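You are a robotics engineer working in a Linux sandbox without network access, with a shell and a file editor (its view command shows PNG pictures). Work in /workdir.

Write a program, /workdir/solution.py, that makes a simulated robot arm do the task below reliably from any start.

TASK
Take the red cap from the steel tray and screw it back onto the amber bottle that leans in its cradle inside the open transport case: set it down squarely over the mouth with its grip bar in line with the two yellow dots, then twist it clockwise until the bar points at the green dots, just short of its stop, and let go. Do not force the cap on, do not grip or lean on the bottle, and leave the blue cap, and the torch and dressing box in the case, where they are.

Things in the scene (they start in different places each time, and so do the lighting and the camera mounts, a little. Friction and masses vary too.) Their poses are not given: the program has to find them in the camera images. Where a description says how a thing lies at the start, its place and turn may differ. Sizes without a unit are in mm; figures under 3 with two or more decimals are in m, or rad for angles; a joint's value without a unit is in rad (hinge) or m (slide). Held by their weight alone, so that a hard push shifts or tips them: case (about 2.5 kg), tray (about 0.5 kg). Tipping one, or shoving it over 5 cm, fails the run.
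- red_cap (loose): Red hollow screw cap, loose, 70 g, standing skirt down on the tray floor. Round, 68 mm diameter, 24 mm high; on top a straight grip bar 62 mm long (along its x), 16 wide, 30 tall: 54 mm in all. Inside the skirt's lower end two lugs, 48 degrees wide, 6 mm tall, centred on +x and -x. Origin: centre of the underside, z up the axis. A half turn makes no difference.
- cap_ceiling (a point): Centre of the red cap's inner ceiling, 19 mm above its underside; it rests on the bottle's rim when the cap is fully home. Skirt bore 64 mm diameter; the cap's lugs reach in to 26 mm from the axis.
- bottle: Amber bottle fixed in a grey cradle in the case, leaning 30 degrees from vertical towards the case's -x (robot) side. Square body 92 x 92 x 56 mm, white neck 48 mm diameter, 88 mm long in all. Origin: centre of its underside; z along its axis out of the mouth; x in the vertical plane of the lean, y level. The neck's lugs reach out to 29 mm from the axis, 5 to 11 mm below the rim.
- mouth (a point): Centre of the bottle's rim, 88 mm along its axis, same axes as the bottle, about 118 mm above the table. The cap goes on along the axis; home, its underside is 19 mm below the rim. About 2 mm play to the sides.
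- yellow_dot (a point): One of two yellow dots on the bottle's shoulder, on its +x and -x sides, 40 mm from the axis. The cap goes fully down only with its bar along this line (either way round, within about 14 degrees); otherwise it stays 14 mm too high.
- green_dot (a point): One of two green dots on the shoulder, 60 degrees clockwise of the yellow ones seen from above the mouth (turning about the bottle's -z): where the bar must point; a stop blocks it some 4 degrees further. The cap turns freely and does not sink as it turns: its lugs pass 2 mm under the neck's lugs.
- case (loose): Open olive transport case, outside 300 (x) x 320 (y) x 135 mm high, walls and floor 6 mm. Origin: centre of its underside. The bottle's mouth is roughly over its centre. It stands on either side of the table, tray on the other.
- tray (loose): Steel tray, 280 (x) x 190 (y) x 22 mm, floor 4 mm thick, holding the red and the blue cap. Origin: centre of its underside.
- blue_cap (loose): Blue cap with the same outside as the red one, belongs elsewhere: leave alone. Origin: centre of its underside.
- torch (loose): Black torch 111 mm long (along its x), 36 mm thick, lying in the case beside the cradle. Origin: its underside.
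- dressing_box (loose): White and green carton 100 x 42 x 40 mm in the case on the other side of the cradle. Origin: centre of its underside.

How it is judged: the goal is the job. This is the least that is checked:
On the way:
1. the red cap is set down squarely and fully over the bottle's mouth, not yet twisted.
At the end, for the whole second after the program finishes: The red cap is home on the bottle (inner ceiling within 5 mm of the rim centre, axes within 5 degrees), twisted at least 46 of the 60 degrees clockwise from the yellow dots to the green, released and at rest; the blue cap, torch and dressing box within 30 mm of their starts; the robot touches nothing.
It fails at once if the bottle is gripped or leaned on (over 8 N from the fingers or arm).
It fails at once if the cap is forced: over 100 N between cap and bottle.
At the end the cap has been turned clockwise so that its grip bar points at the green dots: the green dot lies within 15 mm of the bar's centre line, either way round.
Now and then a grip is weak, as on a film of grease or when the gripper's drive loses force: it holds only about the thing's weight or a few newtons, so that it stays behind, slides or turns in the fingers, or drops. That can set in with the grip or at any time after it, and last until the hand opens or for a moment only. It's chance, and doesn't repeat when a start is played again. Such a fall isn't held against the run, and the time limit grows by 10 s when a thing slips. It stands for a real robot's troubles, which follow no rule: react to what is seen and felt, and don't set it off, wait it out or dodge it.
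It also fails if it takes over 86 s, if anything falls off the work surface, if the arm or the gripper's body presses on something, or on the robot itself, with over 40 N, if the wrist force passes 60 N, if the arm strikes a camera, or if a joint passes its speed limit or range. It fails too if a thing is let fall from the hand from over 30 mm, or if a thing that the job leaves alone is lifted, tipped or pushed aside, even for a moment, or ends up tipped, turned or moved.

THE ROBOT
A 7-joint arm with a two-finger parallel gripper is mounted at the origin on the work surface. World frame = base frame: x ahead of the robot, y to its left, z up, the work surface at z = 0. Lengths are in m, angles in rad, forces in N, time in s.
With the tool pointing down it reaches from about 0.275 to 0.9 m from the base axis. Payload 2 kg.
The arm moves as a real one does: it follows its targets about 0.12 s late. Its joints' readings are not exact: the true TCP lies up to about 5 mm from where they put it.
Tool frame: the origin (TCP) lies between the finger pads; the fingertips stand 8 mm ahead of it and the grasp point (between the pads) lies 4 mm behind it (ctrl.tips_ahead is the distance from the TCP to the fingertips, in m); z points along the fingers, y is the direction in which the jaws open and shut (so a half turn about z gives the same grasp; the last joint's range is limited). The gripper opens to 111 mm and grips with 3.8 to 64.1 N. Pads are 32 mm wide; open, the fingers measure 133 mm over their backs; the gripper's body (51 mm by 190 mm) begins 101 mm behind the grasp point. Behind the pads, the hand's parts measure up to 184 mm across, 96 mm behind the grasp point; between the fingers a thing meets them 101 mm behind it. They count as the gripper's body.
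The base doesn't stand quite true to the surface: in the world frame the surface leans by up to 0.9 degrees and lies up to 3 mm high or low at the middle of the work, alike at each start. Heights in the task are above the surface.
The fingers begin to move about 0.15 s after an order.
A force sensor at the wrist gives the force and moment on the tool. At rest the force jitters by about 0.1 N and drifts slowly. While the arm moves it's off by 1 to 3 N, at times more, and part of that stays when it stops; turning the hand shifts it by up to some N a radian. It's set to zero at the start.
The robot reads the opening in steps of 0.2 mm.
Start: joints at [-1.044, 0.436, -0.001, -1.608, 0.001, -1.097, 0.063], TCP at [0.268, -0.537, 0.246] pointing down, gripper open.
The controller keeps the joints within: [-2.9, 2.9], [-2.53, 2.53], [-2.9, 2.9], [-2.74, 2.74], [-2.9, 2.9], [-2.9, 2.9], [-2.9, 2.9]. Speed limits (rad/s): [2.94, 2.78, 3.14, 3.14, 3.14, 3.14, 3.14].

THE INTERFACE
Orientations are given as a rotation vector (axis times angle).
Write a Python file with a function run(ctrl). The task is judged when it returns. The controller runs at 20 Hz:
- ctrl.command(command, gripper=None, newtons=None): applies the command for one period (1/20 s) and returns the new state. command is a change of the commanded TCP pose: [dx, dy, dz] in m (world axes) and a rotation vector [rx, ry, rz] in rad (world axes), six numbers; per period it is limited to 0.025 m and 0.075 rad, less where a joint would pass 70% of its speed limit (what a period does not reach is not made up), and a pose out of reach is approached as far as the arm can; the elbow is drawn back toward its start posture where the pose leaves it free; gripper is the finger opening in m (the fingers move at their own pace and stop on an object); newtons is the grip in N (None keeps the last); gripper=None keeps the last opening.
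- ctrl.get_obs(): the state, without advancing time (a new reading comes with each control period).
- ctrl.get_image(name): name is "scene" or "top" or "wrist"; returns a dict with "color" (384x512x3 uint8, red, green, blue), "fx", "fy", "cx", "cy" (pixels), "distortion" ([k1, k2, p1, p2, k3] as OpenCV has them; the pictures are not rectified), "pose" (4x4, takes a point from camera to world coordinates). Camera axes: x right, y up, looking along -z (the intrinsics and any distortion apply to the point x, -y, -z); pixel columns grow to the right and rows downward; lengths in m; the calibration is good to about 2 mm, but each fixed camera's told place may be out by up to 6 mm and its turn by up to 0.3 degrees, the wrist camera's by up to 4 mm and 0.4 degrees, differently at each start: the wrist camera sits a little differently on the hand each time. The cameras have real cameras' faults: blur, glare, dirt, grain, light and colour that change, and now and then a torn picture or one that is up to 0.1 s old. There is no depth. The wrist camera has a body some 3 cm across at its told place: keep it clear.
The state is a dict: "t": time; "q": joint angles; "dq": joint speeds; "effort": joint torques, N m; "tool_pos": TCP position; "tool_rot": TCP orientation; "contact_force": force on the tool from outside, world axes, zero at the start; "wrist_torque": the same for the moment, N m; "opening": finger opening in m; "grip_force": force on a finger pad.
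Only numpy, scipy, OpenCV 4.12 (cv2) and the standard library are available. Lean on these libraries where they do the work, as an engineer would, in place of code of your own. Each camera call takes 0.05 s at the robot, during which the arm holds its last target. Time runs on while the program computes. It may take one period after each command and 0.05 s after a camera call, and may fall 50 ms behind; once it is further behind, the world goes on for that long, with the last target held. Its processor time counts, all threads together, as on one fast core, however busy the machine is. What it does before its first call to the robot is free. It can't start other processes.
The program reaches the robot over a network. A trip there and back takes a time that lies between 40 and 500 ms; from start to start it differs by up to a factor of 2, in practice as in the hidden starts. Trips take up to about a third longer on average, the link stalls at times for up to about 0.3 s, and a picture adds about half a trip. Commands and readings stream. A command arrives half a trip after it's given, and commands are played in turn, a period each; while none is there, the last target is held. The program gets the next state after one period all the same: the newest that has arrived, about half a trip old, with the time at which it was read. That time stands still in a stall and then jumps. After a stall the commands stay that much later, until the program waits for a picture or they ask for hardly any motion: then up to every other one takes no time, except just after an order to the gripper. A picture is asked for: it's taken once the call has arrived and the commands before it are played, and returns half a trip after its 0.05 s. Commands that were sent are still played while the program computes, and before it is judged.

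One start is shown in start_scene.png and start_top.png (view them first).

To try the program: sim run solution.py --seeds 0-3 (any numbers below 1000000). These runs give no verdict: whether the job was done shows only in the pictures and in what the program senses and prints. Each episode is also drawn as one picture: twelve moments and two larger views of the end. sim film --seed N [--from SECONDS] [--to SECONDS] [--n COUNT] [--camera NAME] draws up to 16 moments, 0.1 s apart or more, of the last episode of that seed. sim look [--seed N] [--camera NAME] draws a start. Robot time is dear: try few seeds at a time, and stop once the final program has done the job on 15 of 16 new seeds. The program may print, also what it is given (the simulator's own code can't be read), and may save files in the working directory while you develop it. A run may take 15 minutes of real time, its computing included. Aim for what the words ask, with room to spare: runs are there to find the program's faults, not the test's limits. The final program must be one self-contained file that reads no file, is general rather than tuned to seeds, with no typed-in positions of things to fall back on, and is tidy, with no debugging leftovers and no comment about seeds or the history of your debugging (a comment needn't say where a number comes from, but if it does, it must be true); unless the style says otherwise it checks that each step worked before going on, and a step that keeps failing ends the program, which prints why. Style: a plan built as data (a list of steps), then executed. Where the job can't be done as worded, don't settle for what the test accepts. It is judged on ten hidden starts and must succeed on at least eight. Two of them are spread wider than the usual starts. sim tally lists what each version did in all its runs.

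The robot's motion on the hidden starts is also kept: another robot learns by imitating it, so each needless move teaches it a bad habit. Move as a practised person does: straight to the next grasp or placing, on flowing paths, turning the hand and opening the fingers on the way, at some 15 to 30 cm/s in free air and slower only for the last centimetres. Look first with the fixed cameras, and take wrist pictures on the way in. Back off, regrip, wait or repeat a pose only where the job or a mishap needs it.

View /workdir/start_scene.png

View /workdir/start_top.png

```bash
cd /workdir; ls -la; sim --help; sim run --help; sim look --help; sim film --help; nproc; python3 -c "import matplotlib; print('mpl')"
```

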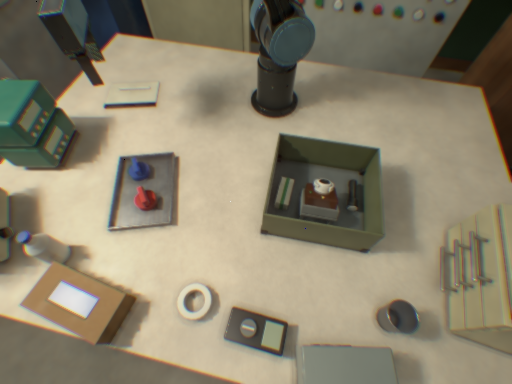

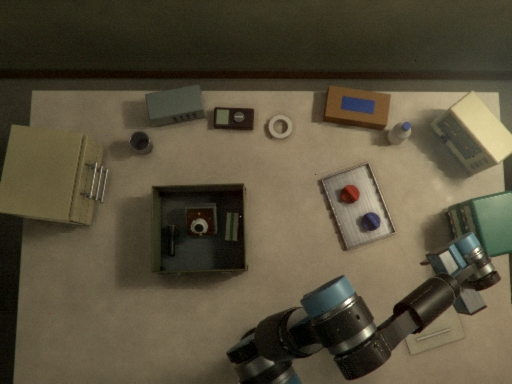

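```text
total 484
drwxr-xr-x  3 agent agent   4096 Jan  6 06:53 .
drwxr-xr-x 23 root  root    4096 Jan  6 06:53 ..
drwxr-xr-x  2 agent agent   4096 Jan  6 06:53 pics
-rw-r--r--  1 agent agent 196126 Jan  1  1970 start_scene.png
-rw-r--r--  1 agent agent 284441 Jan  1  1970 start_top.png
usage: sim [-h] {run,look,film,tally} ...

positional arguments:
  {run,look,film,tally}

options:
  -h, --help            show this help message and exit
usage: sim run [-h] [--seeds SEEDS] [--film] program

positional arguments:
  program

options:
  -h, --help     show this help message and exit
  --seeds SEEDS
  --film
usage: sim look [-h] [--seed SEED] [--camera CAMERA]

options:
  -h, --help       show this help message and exit
  --seed SEED
  --camera CAMERA
usage: sim film [-h] [--seed SEED] [--from START] [--to STOP] [--n N]
                [--camera CAMERA]

options:
  -h, --help       show this help message and exit
  --seed SEED
  --from START
  --to STOP
  --n N
  --camera CAMERA
4
Traceback (most recent call last):
  File "<string>", line 1, in <module>
    import matplotlib; print('mpl')
    ^^^^^^^^^^^^^^^^^
ModuleNotFoundError: No module named 'matplotlib'
```

```bash
cd /workdir; for s in 1 2 3; do sim look --seed $s; done; sim look --seed 1 --camera wrist; ls pics
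mkdir -p dev; cat > dev/probe0.py <<'E'
import numpy as np, pickle, time
def run(ctrl):
    o=ctrl.get_obs(); print(o); print(ctrl.tips_ahead, [a for a in dir(ctrl) if not a.startswith('_')])
    d={}
    for n in ('top','scene','wrist'):
        im=ctrl.get_image(n); d[n]=im
        print(n,{k:v for k,v in im.items() if k!='color'}, ctrl.get_obs()['t'])
    d['obs']=o
    pickle.dump(d,open('/workdir/dev/p0_%d.pkl'%(int(im['pose'][0,3]*1e6)),'wb'))
E
sim run dev/probe0.py --seeds 0; ls dev pics
```

```text
picture: /workdir/pics/look_1.png
picture: /workdir/pics/look_2.png
picture: /workdir/pics/look_3.png
picture: /workdir/pics/look_4.png
look_1.png
look_2.png
look_3.png
look_4.png
seed 0: ran (3.38 s)
  peaks (forces smoothed over 0.04 s; joint_speed as a share of its limit): {'wrist_N': 0.02, 'joint_speed': 0.0}
  printed:
    {'t': 0.0, 'q': array([-1.04359999e+00,  4.36978266e-01, -1.12017410e-03, -1.60899480e+00,
            7.25207989e-04, -1.09711288e+00,  6.30094626e-02]), 'dq': array([-0.00274245, -0.00110162, -0.00253709,  0.00066646,  0.00125217,
            0.00324724,  0.00036903]), 'effort': array([-1.94189935e-01, -3.96599472e+01, -2.21396921e+00,  1.37635464e+01,
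           -7.11868597e-01, -4.51933778e-02,  9.12377262e-03]), 'tool_pos': array([ 0.26774652, -0.53643023,  0.24575815]), 'tool_rot': array([-2.67100418e+00,  1.65226171e+00,  1.94115806e-03]), 'contact_force': array([0., 0., 0.]), 'wrist_torque': array([-0.00172556, -0.00111616, -0.00259552]), 'grip_force': 0.0, 'opening': 0.111241}
    0.008 ['MotionError', 'command', 'get_image', 'get_obs', 'tips_ahead']
    top {'fx': 487.04, 'fy': 487.04, 'cx': 261.47333333333336, 'cy': 204.72666666666666, 'distortion': array([-0.0193,  0.    ,  0.    ,  0.    ,  0.    ]), 'pose': array([[-0.00736911,  0.9894175 , -0.1449093 ,  0.27904239],
           [-0.99995317, -0.00638213,  0.00727473,  0.01701069],
           [ 0.00627292,  0.14495613,  0.9894182 ,  1.77769672],
           [ 0.        ,  0.        ,  0.        ,  1.        ]])} 0.525
    scene {'fx': 262.3644444444445, 'fy': 262.3644444444445, 'cx': 255.5, 'cy': 191.5, 'distortion': array([-0.0058,  0.0002,  0.    ,  0.    ,  0.    ]), 'pose': array([[-0.2295361 , -0.85625412,  0.46275487,  0.87393528],
           [ 0.97329805, -0.20094607,  0.11095754,  0.1052436 ],
           [-0.00201908,  0.47586717,  0.87951484,  0.77207073],
           [ 0.        ,  0.        ,  0.        ,  1.        ]])} 1.175
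    wrist {'fx': 313.112, 'fy': 312.664, 'cx': 255.58800000000002, 'cy': 188.196, 'distortion': array([-5.494e-02,  6.203e-02,  2.200e-04, -4.000e-05, -2.105e-02]), 'pose': array([[-8.94672985e-01,  4.30560403e-01,  1.19071363e-01,
             3.17200885e-01],
           [-4.46721591e-01, -8.62147776e-01, -2.39041906e-01,
            -6.06189309e-01],
           [-2.64868670e-04, -2.67056084e-01,  9.63680952e-01,
             4.33997298e-01],
           [ 0.00000000e+00,  0.00000000e+00,  0.00000000e+00,
             1.00000000e+00]])} 1.8833
1 run
dev:
p0_317200.pkl
probe0.py

pics:
look_1.png
look_2.png
look_3.png
look_4.png
```

View /workdir/pics/look_1.png

View /workdir/pics/look_2.png

View /workdir/pics/look_3.png

View /workdir/pics/look_4.png

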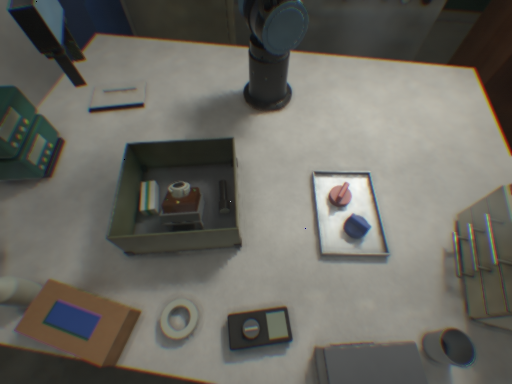

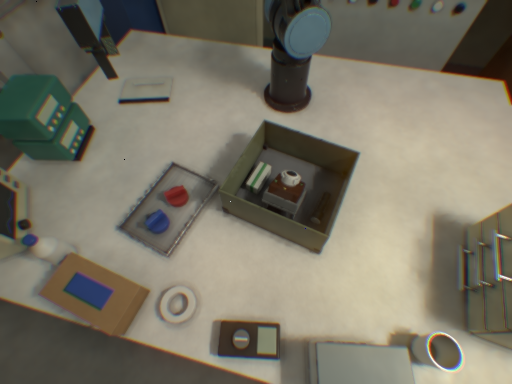

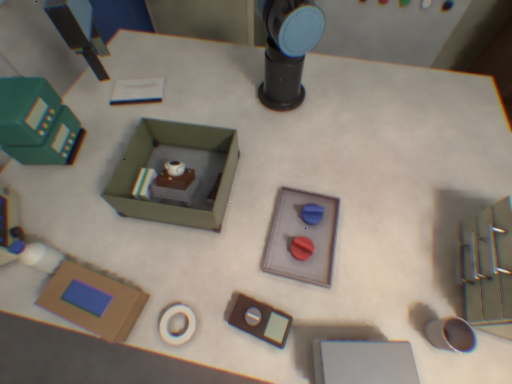

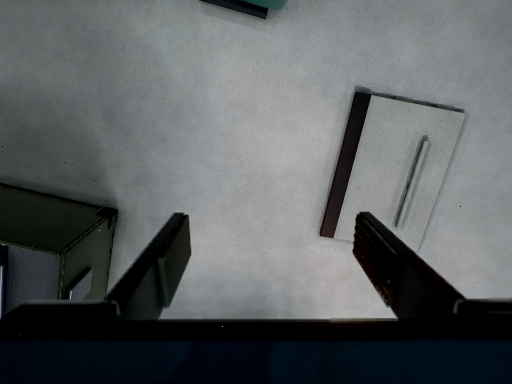

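```bash
cd /workdir; cat > dev/a.py <<'E'
import pickle,numpy as np,cv2
from scipy.spatial.transform import Rotation as R
np.set_printoptions(precision=4,suppress=True)
d=pickle.load(open('dev/p0_317200.pkl','rb'))
o=d['obs'];T=np.eye(4);T[:3,:3]=R.from_rotvec(o['tool_rot']).as_matrix();T[:3,3]=o['tool_pos']
print(T);print(np.linalg.inv(T)@d['wrist']['pose'])
a=cv2.resize(d['top']['color'][150:290,130:410],None,fx=4,fy=4,interpolation=cv2.INTER_CUBIC)
b=cv2.resize(d['scene']['color'][120:260,100:380],None,fx=4,fy=4,interpolation=cv2.INTER_CUBIC)
cv2.imwrite('dev/v.png',np.vstack([a,b])[...,::-1])
E
python3 dev/a.py; for s in 1 2 3 4 5 6 7 8 9; do sim look --seed $s --camera top; done; python3 -c "
import cv2,numpy as np
im=[cv2.imread('pics/look_%d.png'%i) for i in range(5,14)]
cv2.imwrite('dev/v2.png',np.vstack([np.hstack(im[i*3:i*3+3]) for i in range(3)]))"
```

View /workdir/dev/v.png

View /workdir/dev/v2.png

```text
[[ 0.4465 -0.8948 -0.0006  0.2677]
 [-0.8948 -0.4465  0.0014 -0.5364]
 [-0.0015 -0.0001 -1.      0.2458]
 [ 0.      0.      0.      1.    ]]
[[ 0.0003  0.9641  0.2656  0.0842]
 [ 1.     -0.0003  0.0001 -0.0131]
 [ 0.0002  0.2656 -0.9641 -0.1884]
 [ 0.      0.      0.      1.    ]]
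picture: /workdir/pics/look_5.png
picture: /workdir/pics/look_6.png
picture: /workdir/pics/look_7.png
picture: /workdir/pics/look_8.png
picture: /workdir/pics/look_9.png
picture: /workdir/pics/look_10.png
picture: /workdir/pics/look_11.png
picture: /workdir/pics/look_12.png
picture: /workdir/pics/look_13.png
```

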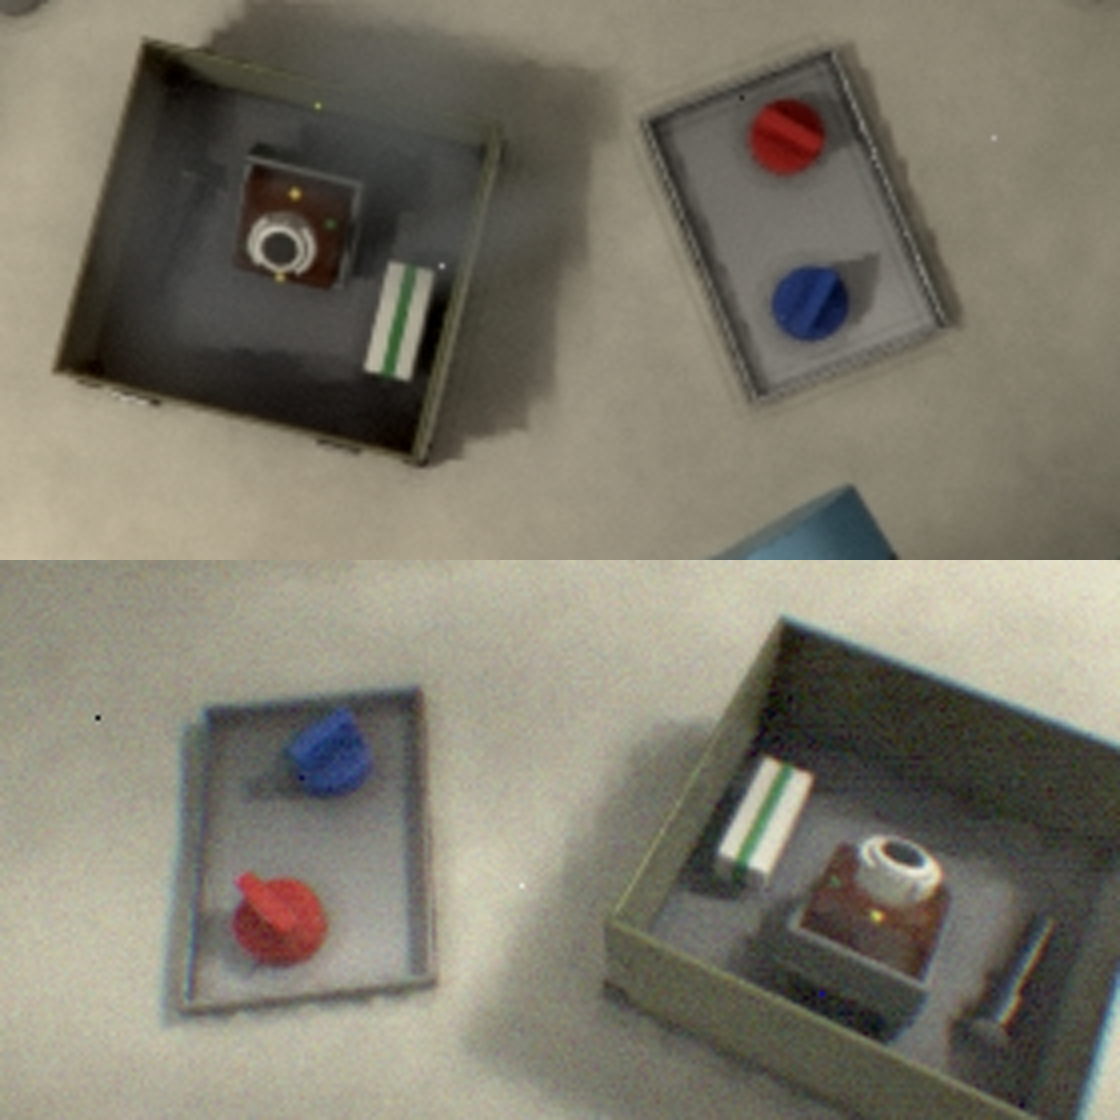

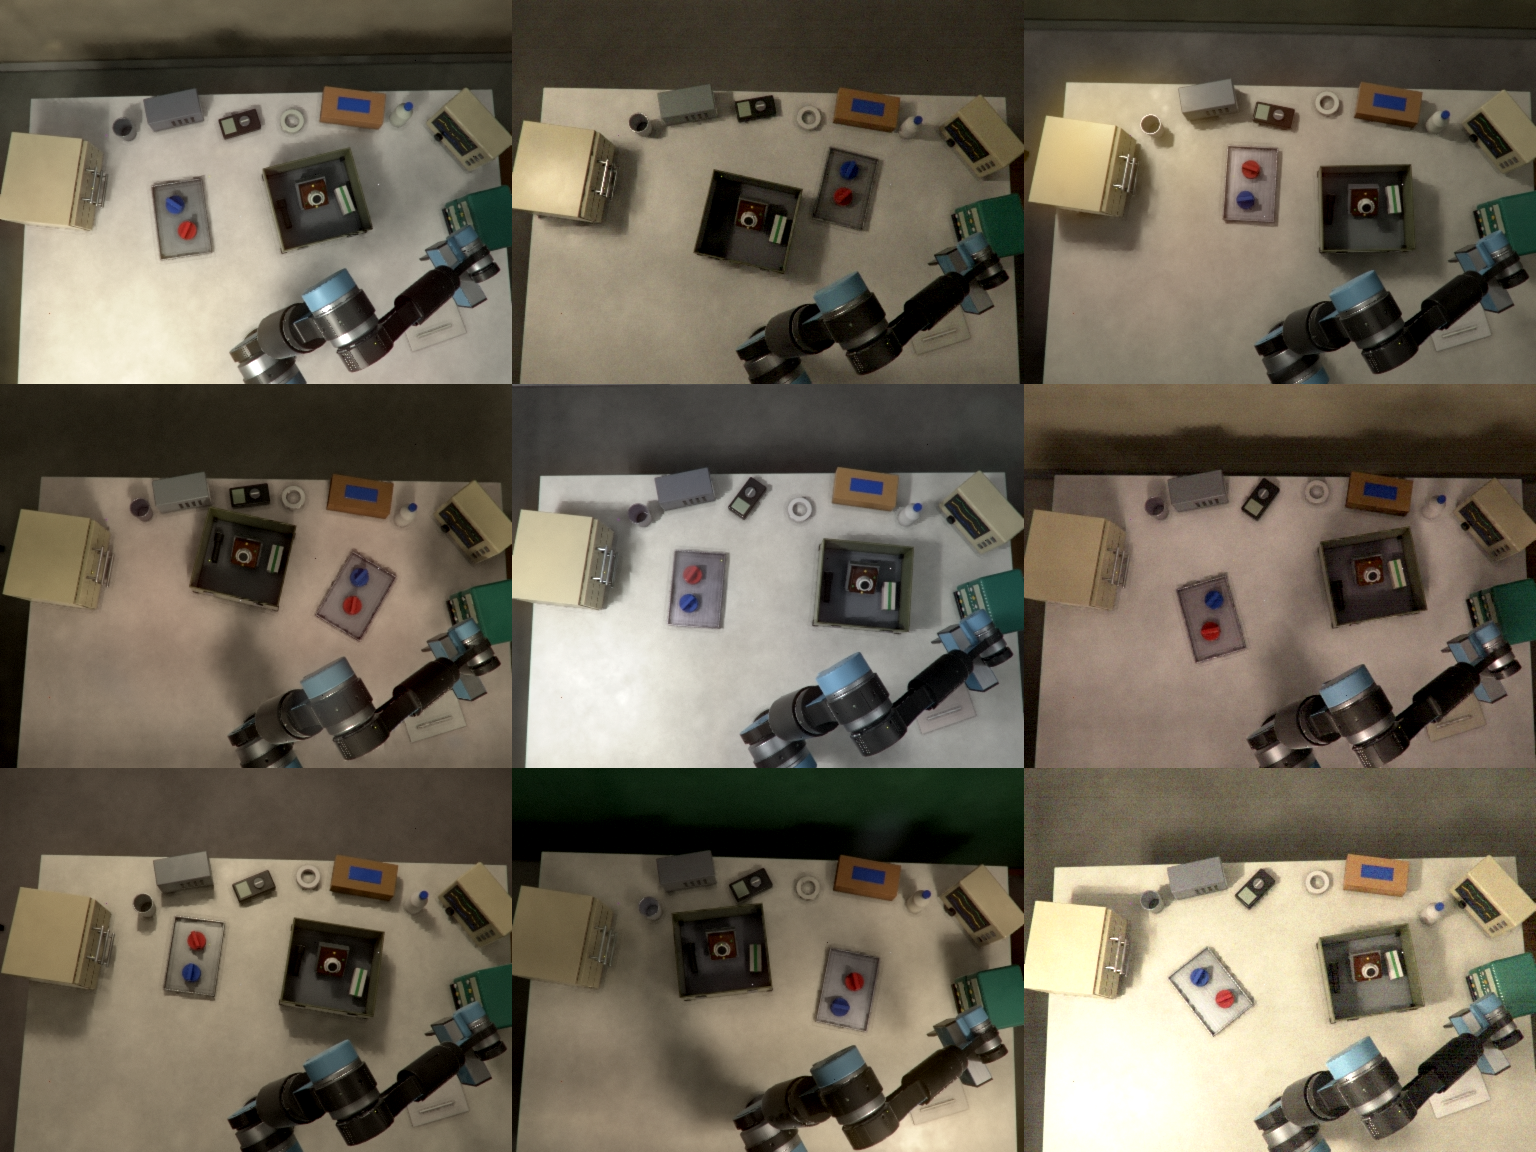

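```bash
cd /workdir; mkdir -p data; cat > dev/probe1.py <<'E'
import numpy as np, pickle, time
def run(ctrl):
    d={n:ctrl.get_image(n) for n in ('top','scene')}
    pickle.dump(d,open('/workdir/data/fix_%d.pkl'%(time.time()*1000),'wb'))
    print(time.time(), ctrl.get_obs()['t'], d['top']['pose'][:3,3], d['scene']['pose'][:3,3])
E
sim run dev/probe1.py --seeds 1-8; ls data; for s in $(seq 10 45); do sim look --seed $s --camera top >/dev/null; done; ls pics | wc -l
```

```text
seed 1: ran (2.33 s)
  peaks (forces smoothed over 0.04 s; joint_speed as a share of its limit): {'wrist_N': 0.02, 'joint_speed': 0.0}
  printed:
    1799218667.9258032 0.85 [0.26129043 0.02770323 1.79848795] [0.87717879 0.08361023 0.73385506]
seed 2: ran (2.12 s)
  peaks (forces smoothed over 0.04 s; joint_speed as a share of its limit): {'wrist_N': 0.02, 'joint_speed': 0.0}
  printed:
    1799218667.406591 0.7 [0.27265721 0.04468909 1.803834  ] [0.89340973 0.11131946 0.75803281]
seed 3: ran (2.29 s)
  peaks (forces smoothed over 0.04 s; joint_speed as a share of its limit): {'wrist_N': 0.02, 'joint_speed': 0.0}
  printed:
    1799218666.677736 0.85 [0.28567476 0.02789677 1.80499371] [0.89261811 0.09588627 0.75938701]
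seed 4: ran (2.53 s)
  peaks (forces smoothed over 0.04 s; joint_speed as a share of its limit): {'wrist_N': 0.02, 'joint_speed': 0.0}
  printed:
    1799218667.9907942 1.0417 [0.26230616 0.01462001 1.80196407] [0.89019469 0.12096659 0.75885502]
seed 5: ran (2.68 s)
  peaks (forces smoothed over 0.04 s; joint_speed as a share of its limit): {'wrist_N': 0.02, 'joint_speed': 0.0}
  printed:
    1799218676.7807558 1.175 [0.27134848 0.03949522 1.7895995 ] [0.88043212 0.09295816 0.75809002]
seed 6: ran (2.15 s)
  peaks (forces smoothed over 0.04 s; joint_speed as a share of its limit): {'wrist_N': 0.02, 'joint_speed': 0.0}
  printed:
    1799218676.2160084 0.725 [0.29848403 0.01351257 1.79247654] [0.87568513 0.09940241 0.76466527]
seed 7: ran (2.17 s)
  peaks (forces smoothed over 0.04 s; joint_speed as a share of its limit): {'wrist_N': 0.02, 'joint_speed': 0.0}
  printed:
    1799218677.0773156 0.725 [0.25827447 0.01818454 1.78252197] [0.86864285 0.08783864 0.73306928]
seed 8: ran (2.59 s)
  peaks (forces smoothed over 0.04 s; joint_speed as a share of its limit): {'wrist_N': 0.02, 'joint_speed': 0.0}
  printed:
    1799218678.0197983 1.1083 [0.29328986 0.03614442 1.79469083] [0.90770212 0.10423608 0.7331101 ]
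8 run
fix_1799218666663.pkl
fix_1799218667404.pkl
fix_1799218667924.pkl
fix_1799218667987.pkl
fix_1799218676204.pkl
fix_1799218676777.pkl
fix_1799218677074.pkl
fix_1799218678017.pkl
49
```

```bash
cd /workdir; cat > dev/lib.py <<'E'
import cv2
import numpy as np
from scipy.optimize import least_squares
from scipy.spatial.transform import Rotation

cv2.setNumThreads(1)
LEAN = np.radians(30)
MOUTH_HEIGHT=0.118
CASE_HALF=(0.150,0.160); CASE_HEIGHT=0.135
TRAY_FLOOR=0.004
CAP_RADIUS=0.034; CAP_HEIGHT=0.024; BAR_HALF=(0.031,0.008); BAR_TOP=0.054

def pose(position=(0, 0, 0), rotvec=(0, 0, 0)):
    T = np.eye(4)
    T[:3, :3] = Rotation.from_rotvec(rotvec).as_matrix()
    T[:3, 3] = position
    return T

def apply(T, points):
    return np.asarray(points) @ T[:3, :3].T + T[:3, 3]

class View:
    """One picture with its calibration."""
    def __init__(self, shot):
        self.rgb = shot["color"].astype(np.float32)
        self.focal = np.array([shot["fx"], shot["fy"]])
        self.centre = np.array([shot["cx"], shot["cy"]])
        self.distortion = np.asarray(shot["distortion"], float)
        self.pose = np.asarray(shot["pose"]) @ np.diag([1.0, -1.0, -1.0, 1.0])
        self.eye = self.pose[:3, 3]

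    def project(self, points):
        p = (points - self.eye) @ self.pose[:3, :3]
        x, y = p[..., 0] / p[..., 2], p[..., 1] / p[..., 2]
        k1, k2, p1, p2, k3 = self.distortion
        r2 = np.minimum(x * x + y * y, 1.5)
        radial = 1 + r2 * (k1 + r2 * (k2 + r2 * k3))
        u = x * radial + 2 * p1 * x * y + p2 * (r2 + 2 * x * x)
        v = y * radial + 2 * p2 * x * y + p1 * (r2 + 2 * y * y)
        return np.stack([u, v], -1) * self.focal + self.centre

    def sample(self, pixels, image=None):
        image = self.rgb if image is None else image
        grid = pixels.reshape(-1, pixels.shape[-2], 2).astype(np.float32)
        out = cv2.remap(image, grid, None, cv2.INTER_LINEAR, borderMode=cv2.BORDER_REPLICATE)
        return out.reshape(pixels.shape[:-1] + image.shape[2:])

MAP_STEP=0.003
def plan_view(view, height):
    x, y = np.meshgrid(np.arange(0.15, 0.9, MAP_STEP), np.arange(-0.65, 0.65, MAP_STEP), indexing="ij")
    points = np.stack([x, y, np.full_like(x, height)], -1)
    rgb = view.sample(view.project(points))
    return points, rgb / np.percentile(rgb[::4, ::4].reshape(-1, 3), 70, axis=0).astype(np.float32)

def ring_mean(image, inner, outer):
    n = int(outer / MAP_STEP)
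    r = np.hypot(*np.mgrid[-n:n + 1, -n:n + 1]) * MAP_STEP
    kernel = ((r >= inner) & (r <= outer)).astype(np.float32)
    return cv2.filter2D(image, -1, kernel / kernel.sum())

def redness(rgb):
    r, g, b = rgb[..., 0], rgb[..., 1], rgb[..., 2]
    return (r - g - 0.5*np.abs(g - b)) / (r + g + 0.15)

def spot_neck(top):
    points, rgb = plan_view(top, MOUTH_HEIGHT)
    light = rgb.min(-1)
    ring = ring_mean(light, 0.015, 0.026)
    contrast = ring - np.maximum(ring_mean(light, 0, 0.009), ring_mean(light, 0.034, 0.05))
    amber = ring_mean(np.maximum(redness(rgb), 0), 0.03, 0.05)
    shade = 1 - ring_mean(np.minimum(light,1), 0.05, 0.13)
    score = np.maximum(contrast, 0) * np.sqrt(np.maximum(amber,0)) * np.maximum(shade - 0.3, 0)
    return points, score

def spot_cap(top):
    points, rgb = plan_view(top, TRAY_FLOOR + CAP_HEIGHT)
    red = redness(rgb)
    red=np.maximum(red,0)
    score = ring_mean(red, 0, 0.032) - ring_mean(red, 0.042, 0.056)
    return points, score
E
cat > dev/t1.py <<'E'
import sys;sys.path.insert(0,'dev')
from lib import *
import pickle,glob,time
ds=[pickle.load(open(f,'rb')) for f in ['dev/p0_317200.pkl']+sorted(glob.glob('data/fix*'))]
shots=[d['top'] for d in ds]
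for i in range(13,50):
    s=dict(shots[0]); s['color']=cv2.imread('pics/look_%d.png'%i)[...,::-1]; shots.append(s)
tiles=[]
for s in shots:
    v=View(s); t=time.time(); out=[]; im=s['color'].copy()
    for f in (spot_neck,spot_cap):
        P,sc=f(v); k=np.unravel_index(sc.argmax(),sc.shape); p=P[k]
        far=np.linalg.norm(P-p,axis=-1)>0.06
        out+= [p[:2].round(3),'%.3f %.3f'%(sc[k],sc[far].max())]
        cv2.circle(im,tuple(int(x) for x in v.project(p)),13,(0,255,0),1)
    print(*out,'%.3f'%(time.time()-t)); tiles.append(cv2.resize(im[90:310,100:440],None,fx=.75,fy=.75,interpolation=cv2.INTER_AREA))
while len(tiles)%6: tiles.append(tiles[0]*0)
cv2.imwrite('dev/v.png',np.vstack([np.hstack(tiles[i:i+6]) for i in range(0,len(tiles),6)])[...,::-1])
E
python3 dev/t1.py
```

View /workdir/dev/v.png

```text
[0.501 0.217] 0.039 0.023 [ 0.612 -0.233] 0.548 0.064 0.420
[ 0.504 -0.251] 0.100 0.012 [0.645 0.16 ] 0.397 0.149 0.383
[0.474 0.094] 0.127 0.012 [ 0.576 -0.251] 0.573 0.178 0.377
[ 0.537 -0.167] 0.056 0.017 [0.444 0.295] 0.440 0.119 0.383
[0.639 0.088] 0.089 0.011 [ 0.48  -0.308] 0.477 0.129 0.380
[ 0.579 -0.299] 0.083 0.016 [0.381 0.271] 0.556 0.140 0.408
[ 0.525 -0.305] 0.049 0.011 [0.582 0.301] 0.279 0.072 0.380
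[ 0.552 -0.215] 0.151 0.030 [0.645 0.271] 0.469 0.185 0.361
[0.597 0.181] 0.096 0.009 [ 0.51  -0.299] 0.589 0.172 0.367
[ 0.528 -0.287] 0.041 0.013 [0.444 0.223] 0.361 0.097 0.347
[0.585 0.211] 0.051 0.017 [ 0.486 -0.257] 0.446 0.082 0.352
[0.51 0.22] 0.024 0.001 [ 0.579 -0.182] 0.264 0.053 0.298
[ 0.555 -0.158] 0.103 0.011 [0.624 0.283] 0.473 0.129 0.268
[ 0.594 -0.206] 0.081 0.013 [0.555 0.241] 0.392 0.065 0.344
[ 0.648 -0.197] 0.053 0.008 [0.537 0.124] 0.508 0.090 0.373
[0.474 0.256] 0.110 0.015 [ 0.399 -0.224] 0.354 0.143 0.373
[0.579 0.181] 0.095 0.009 [ 0.573 -0.197] 0.460 0.098 0.386
[0.555 0.181] 0.062 0.015 [ 0.453 -0.338] 0.266 0.099 0.380
[ 0.525 -0.317] 0.028 0.007 [0.504 0.226] 0.397 0.074 0.377
[ 0.438 -0.32 ] 0.075 0.010 [0.501 0.136] 0.531 0.180 0.383
[ 0.507 -0.269] 0.072 0.007 [0.516 0.19 ] 0.543 0.125 0.384
[0.636 0.106] 0.104 0.016 [ 0.537 -0.293] 0.566 0.151 0.381
[ 0.585 -0.23 ] 0.148 0.024 [0.558 0.199] 0.468 0.133 0.372
[0.504 0.205] 0.146 0.028 [ 0.456 -0.212] 0.479 0.294 0.392
[ 0.648 -0.188] 0.140 0.015 [0.675 0.127] 0.559 0.192 0.374
[0.468 0.172] 0.090 0.013 [ 0.573 -0.188] 0.446 0.112 0.385
[0.627 0.211] 0.047 0.017 [ 0.576 -0.29 ] 0.576 0.111 0.383
[ 0.504 -0.197] 0.118 0.027 [0.528 0.319] 0.532 0.178 0.400
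[0.471 0.241] 0.153 0.016 [ 0.585 -0.242] 0.544 0.219 0.392
[0.495 0.193] 0.161 0.030 [ 0.558 -0.278] 0.590 0.148 0.403
[0.459 0.292] 0.119 0.007 [ 0.561 -0.281] 0.501 0.160 0.385
[ 0.441 -0.368] 0.045 0.008 [0.507 0.205] 0.565 0.115 0.375
[0.516 0.166] 0.036 0.010 [ 0.627 -0.344] 0.571 0.133 0.366
[ 0.468 -0.314] 0.121 0.025 [0.654 0.196] 0.535 0.156 0.375
[0.414 0.28 ] 0.153 0.009 [ 0.57  -0.233] 0.530 0.213 0.376
[ 0.435 -0.251] 0.068 0.021 [0.519 0.199] 0.524 0.138 0.395
[0.465 0.172] 0.071 0.016 [ 0.507 -0.266] 0.464 0.103 0.378
[ 0.483 -0.356] 0.061 0.013 [0.528 0.034] 0.476 0.169 0.376
[0.648 0.181] 0.155 0.014 [ 0.657 -0.209] 0.419 0.174 0.382
[ 0.498 -0.275] 0.068 0.010 [0.507 0.064] 0.185 0.100 0.386
[ 0.57  -0.209] 0.086 0.012 [0.459 0.148] 0.464 0.096 0.371
[0.579 0.193] 0.051 0.018 [ 0.606 -0.185] 0.193 0.083 0.373
[0.594 0.214] 0.154 0.020 [ 0.432 -0.143] 0.476 0.161 0.403
[0.585 0.25 ] 0.078 0.020 [ 0.501 -0.275] 0.614 0.099 0.380
[0.57  0.163] 0.054 0.003 [ 0.498 -0.149] 0.432 0.066 0.397
[0.528 0.241] 0.032 0.008 [ 0.582 -0.149] 0.427 0.076 0.381
```

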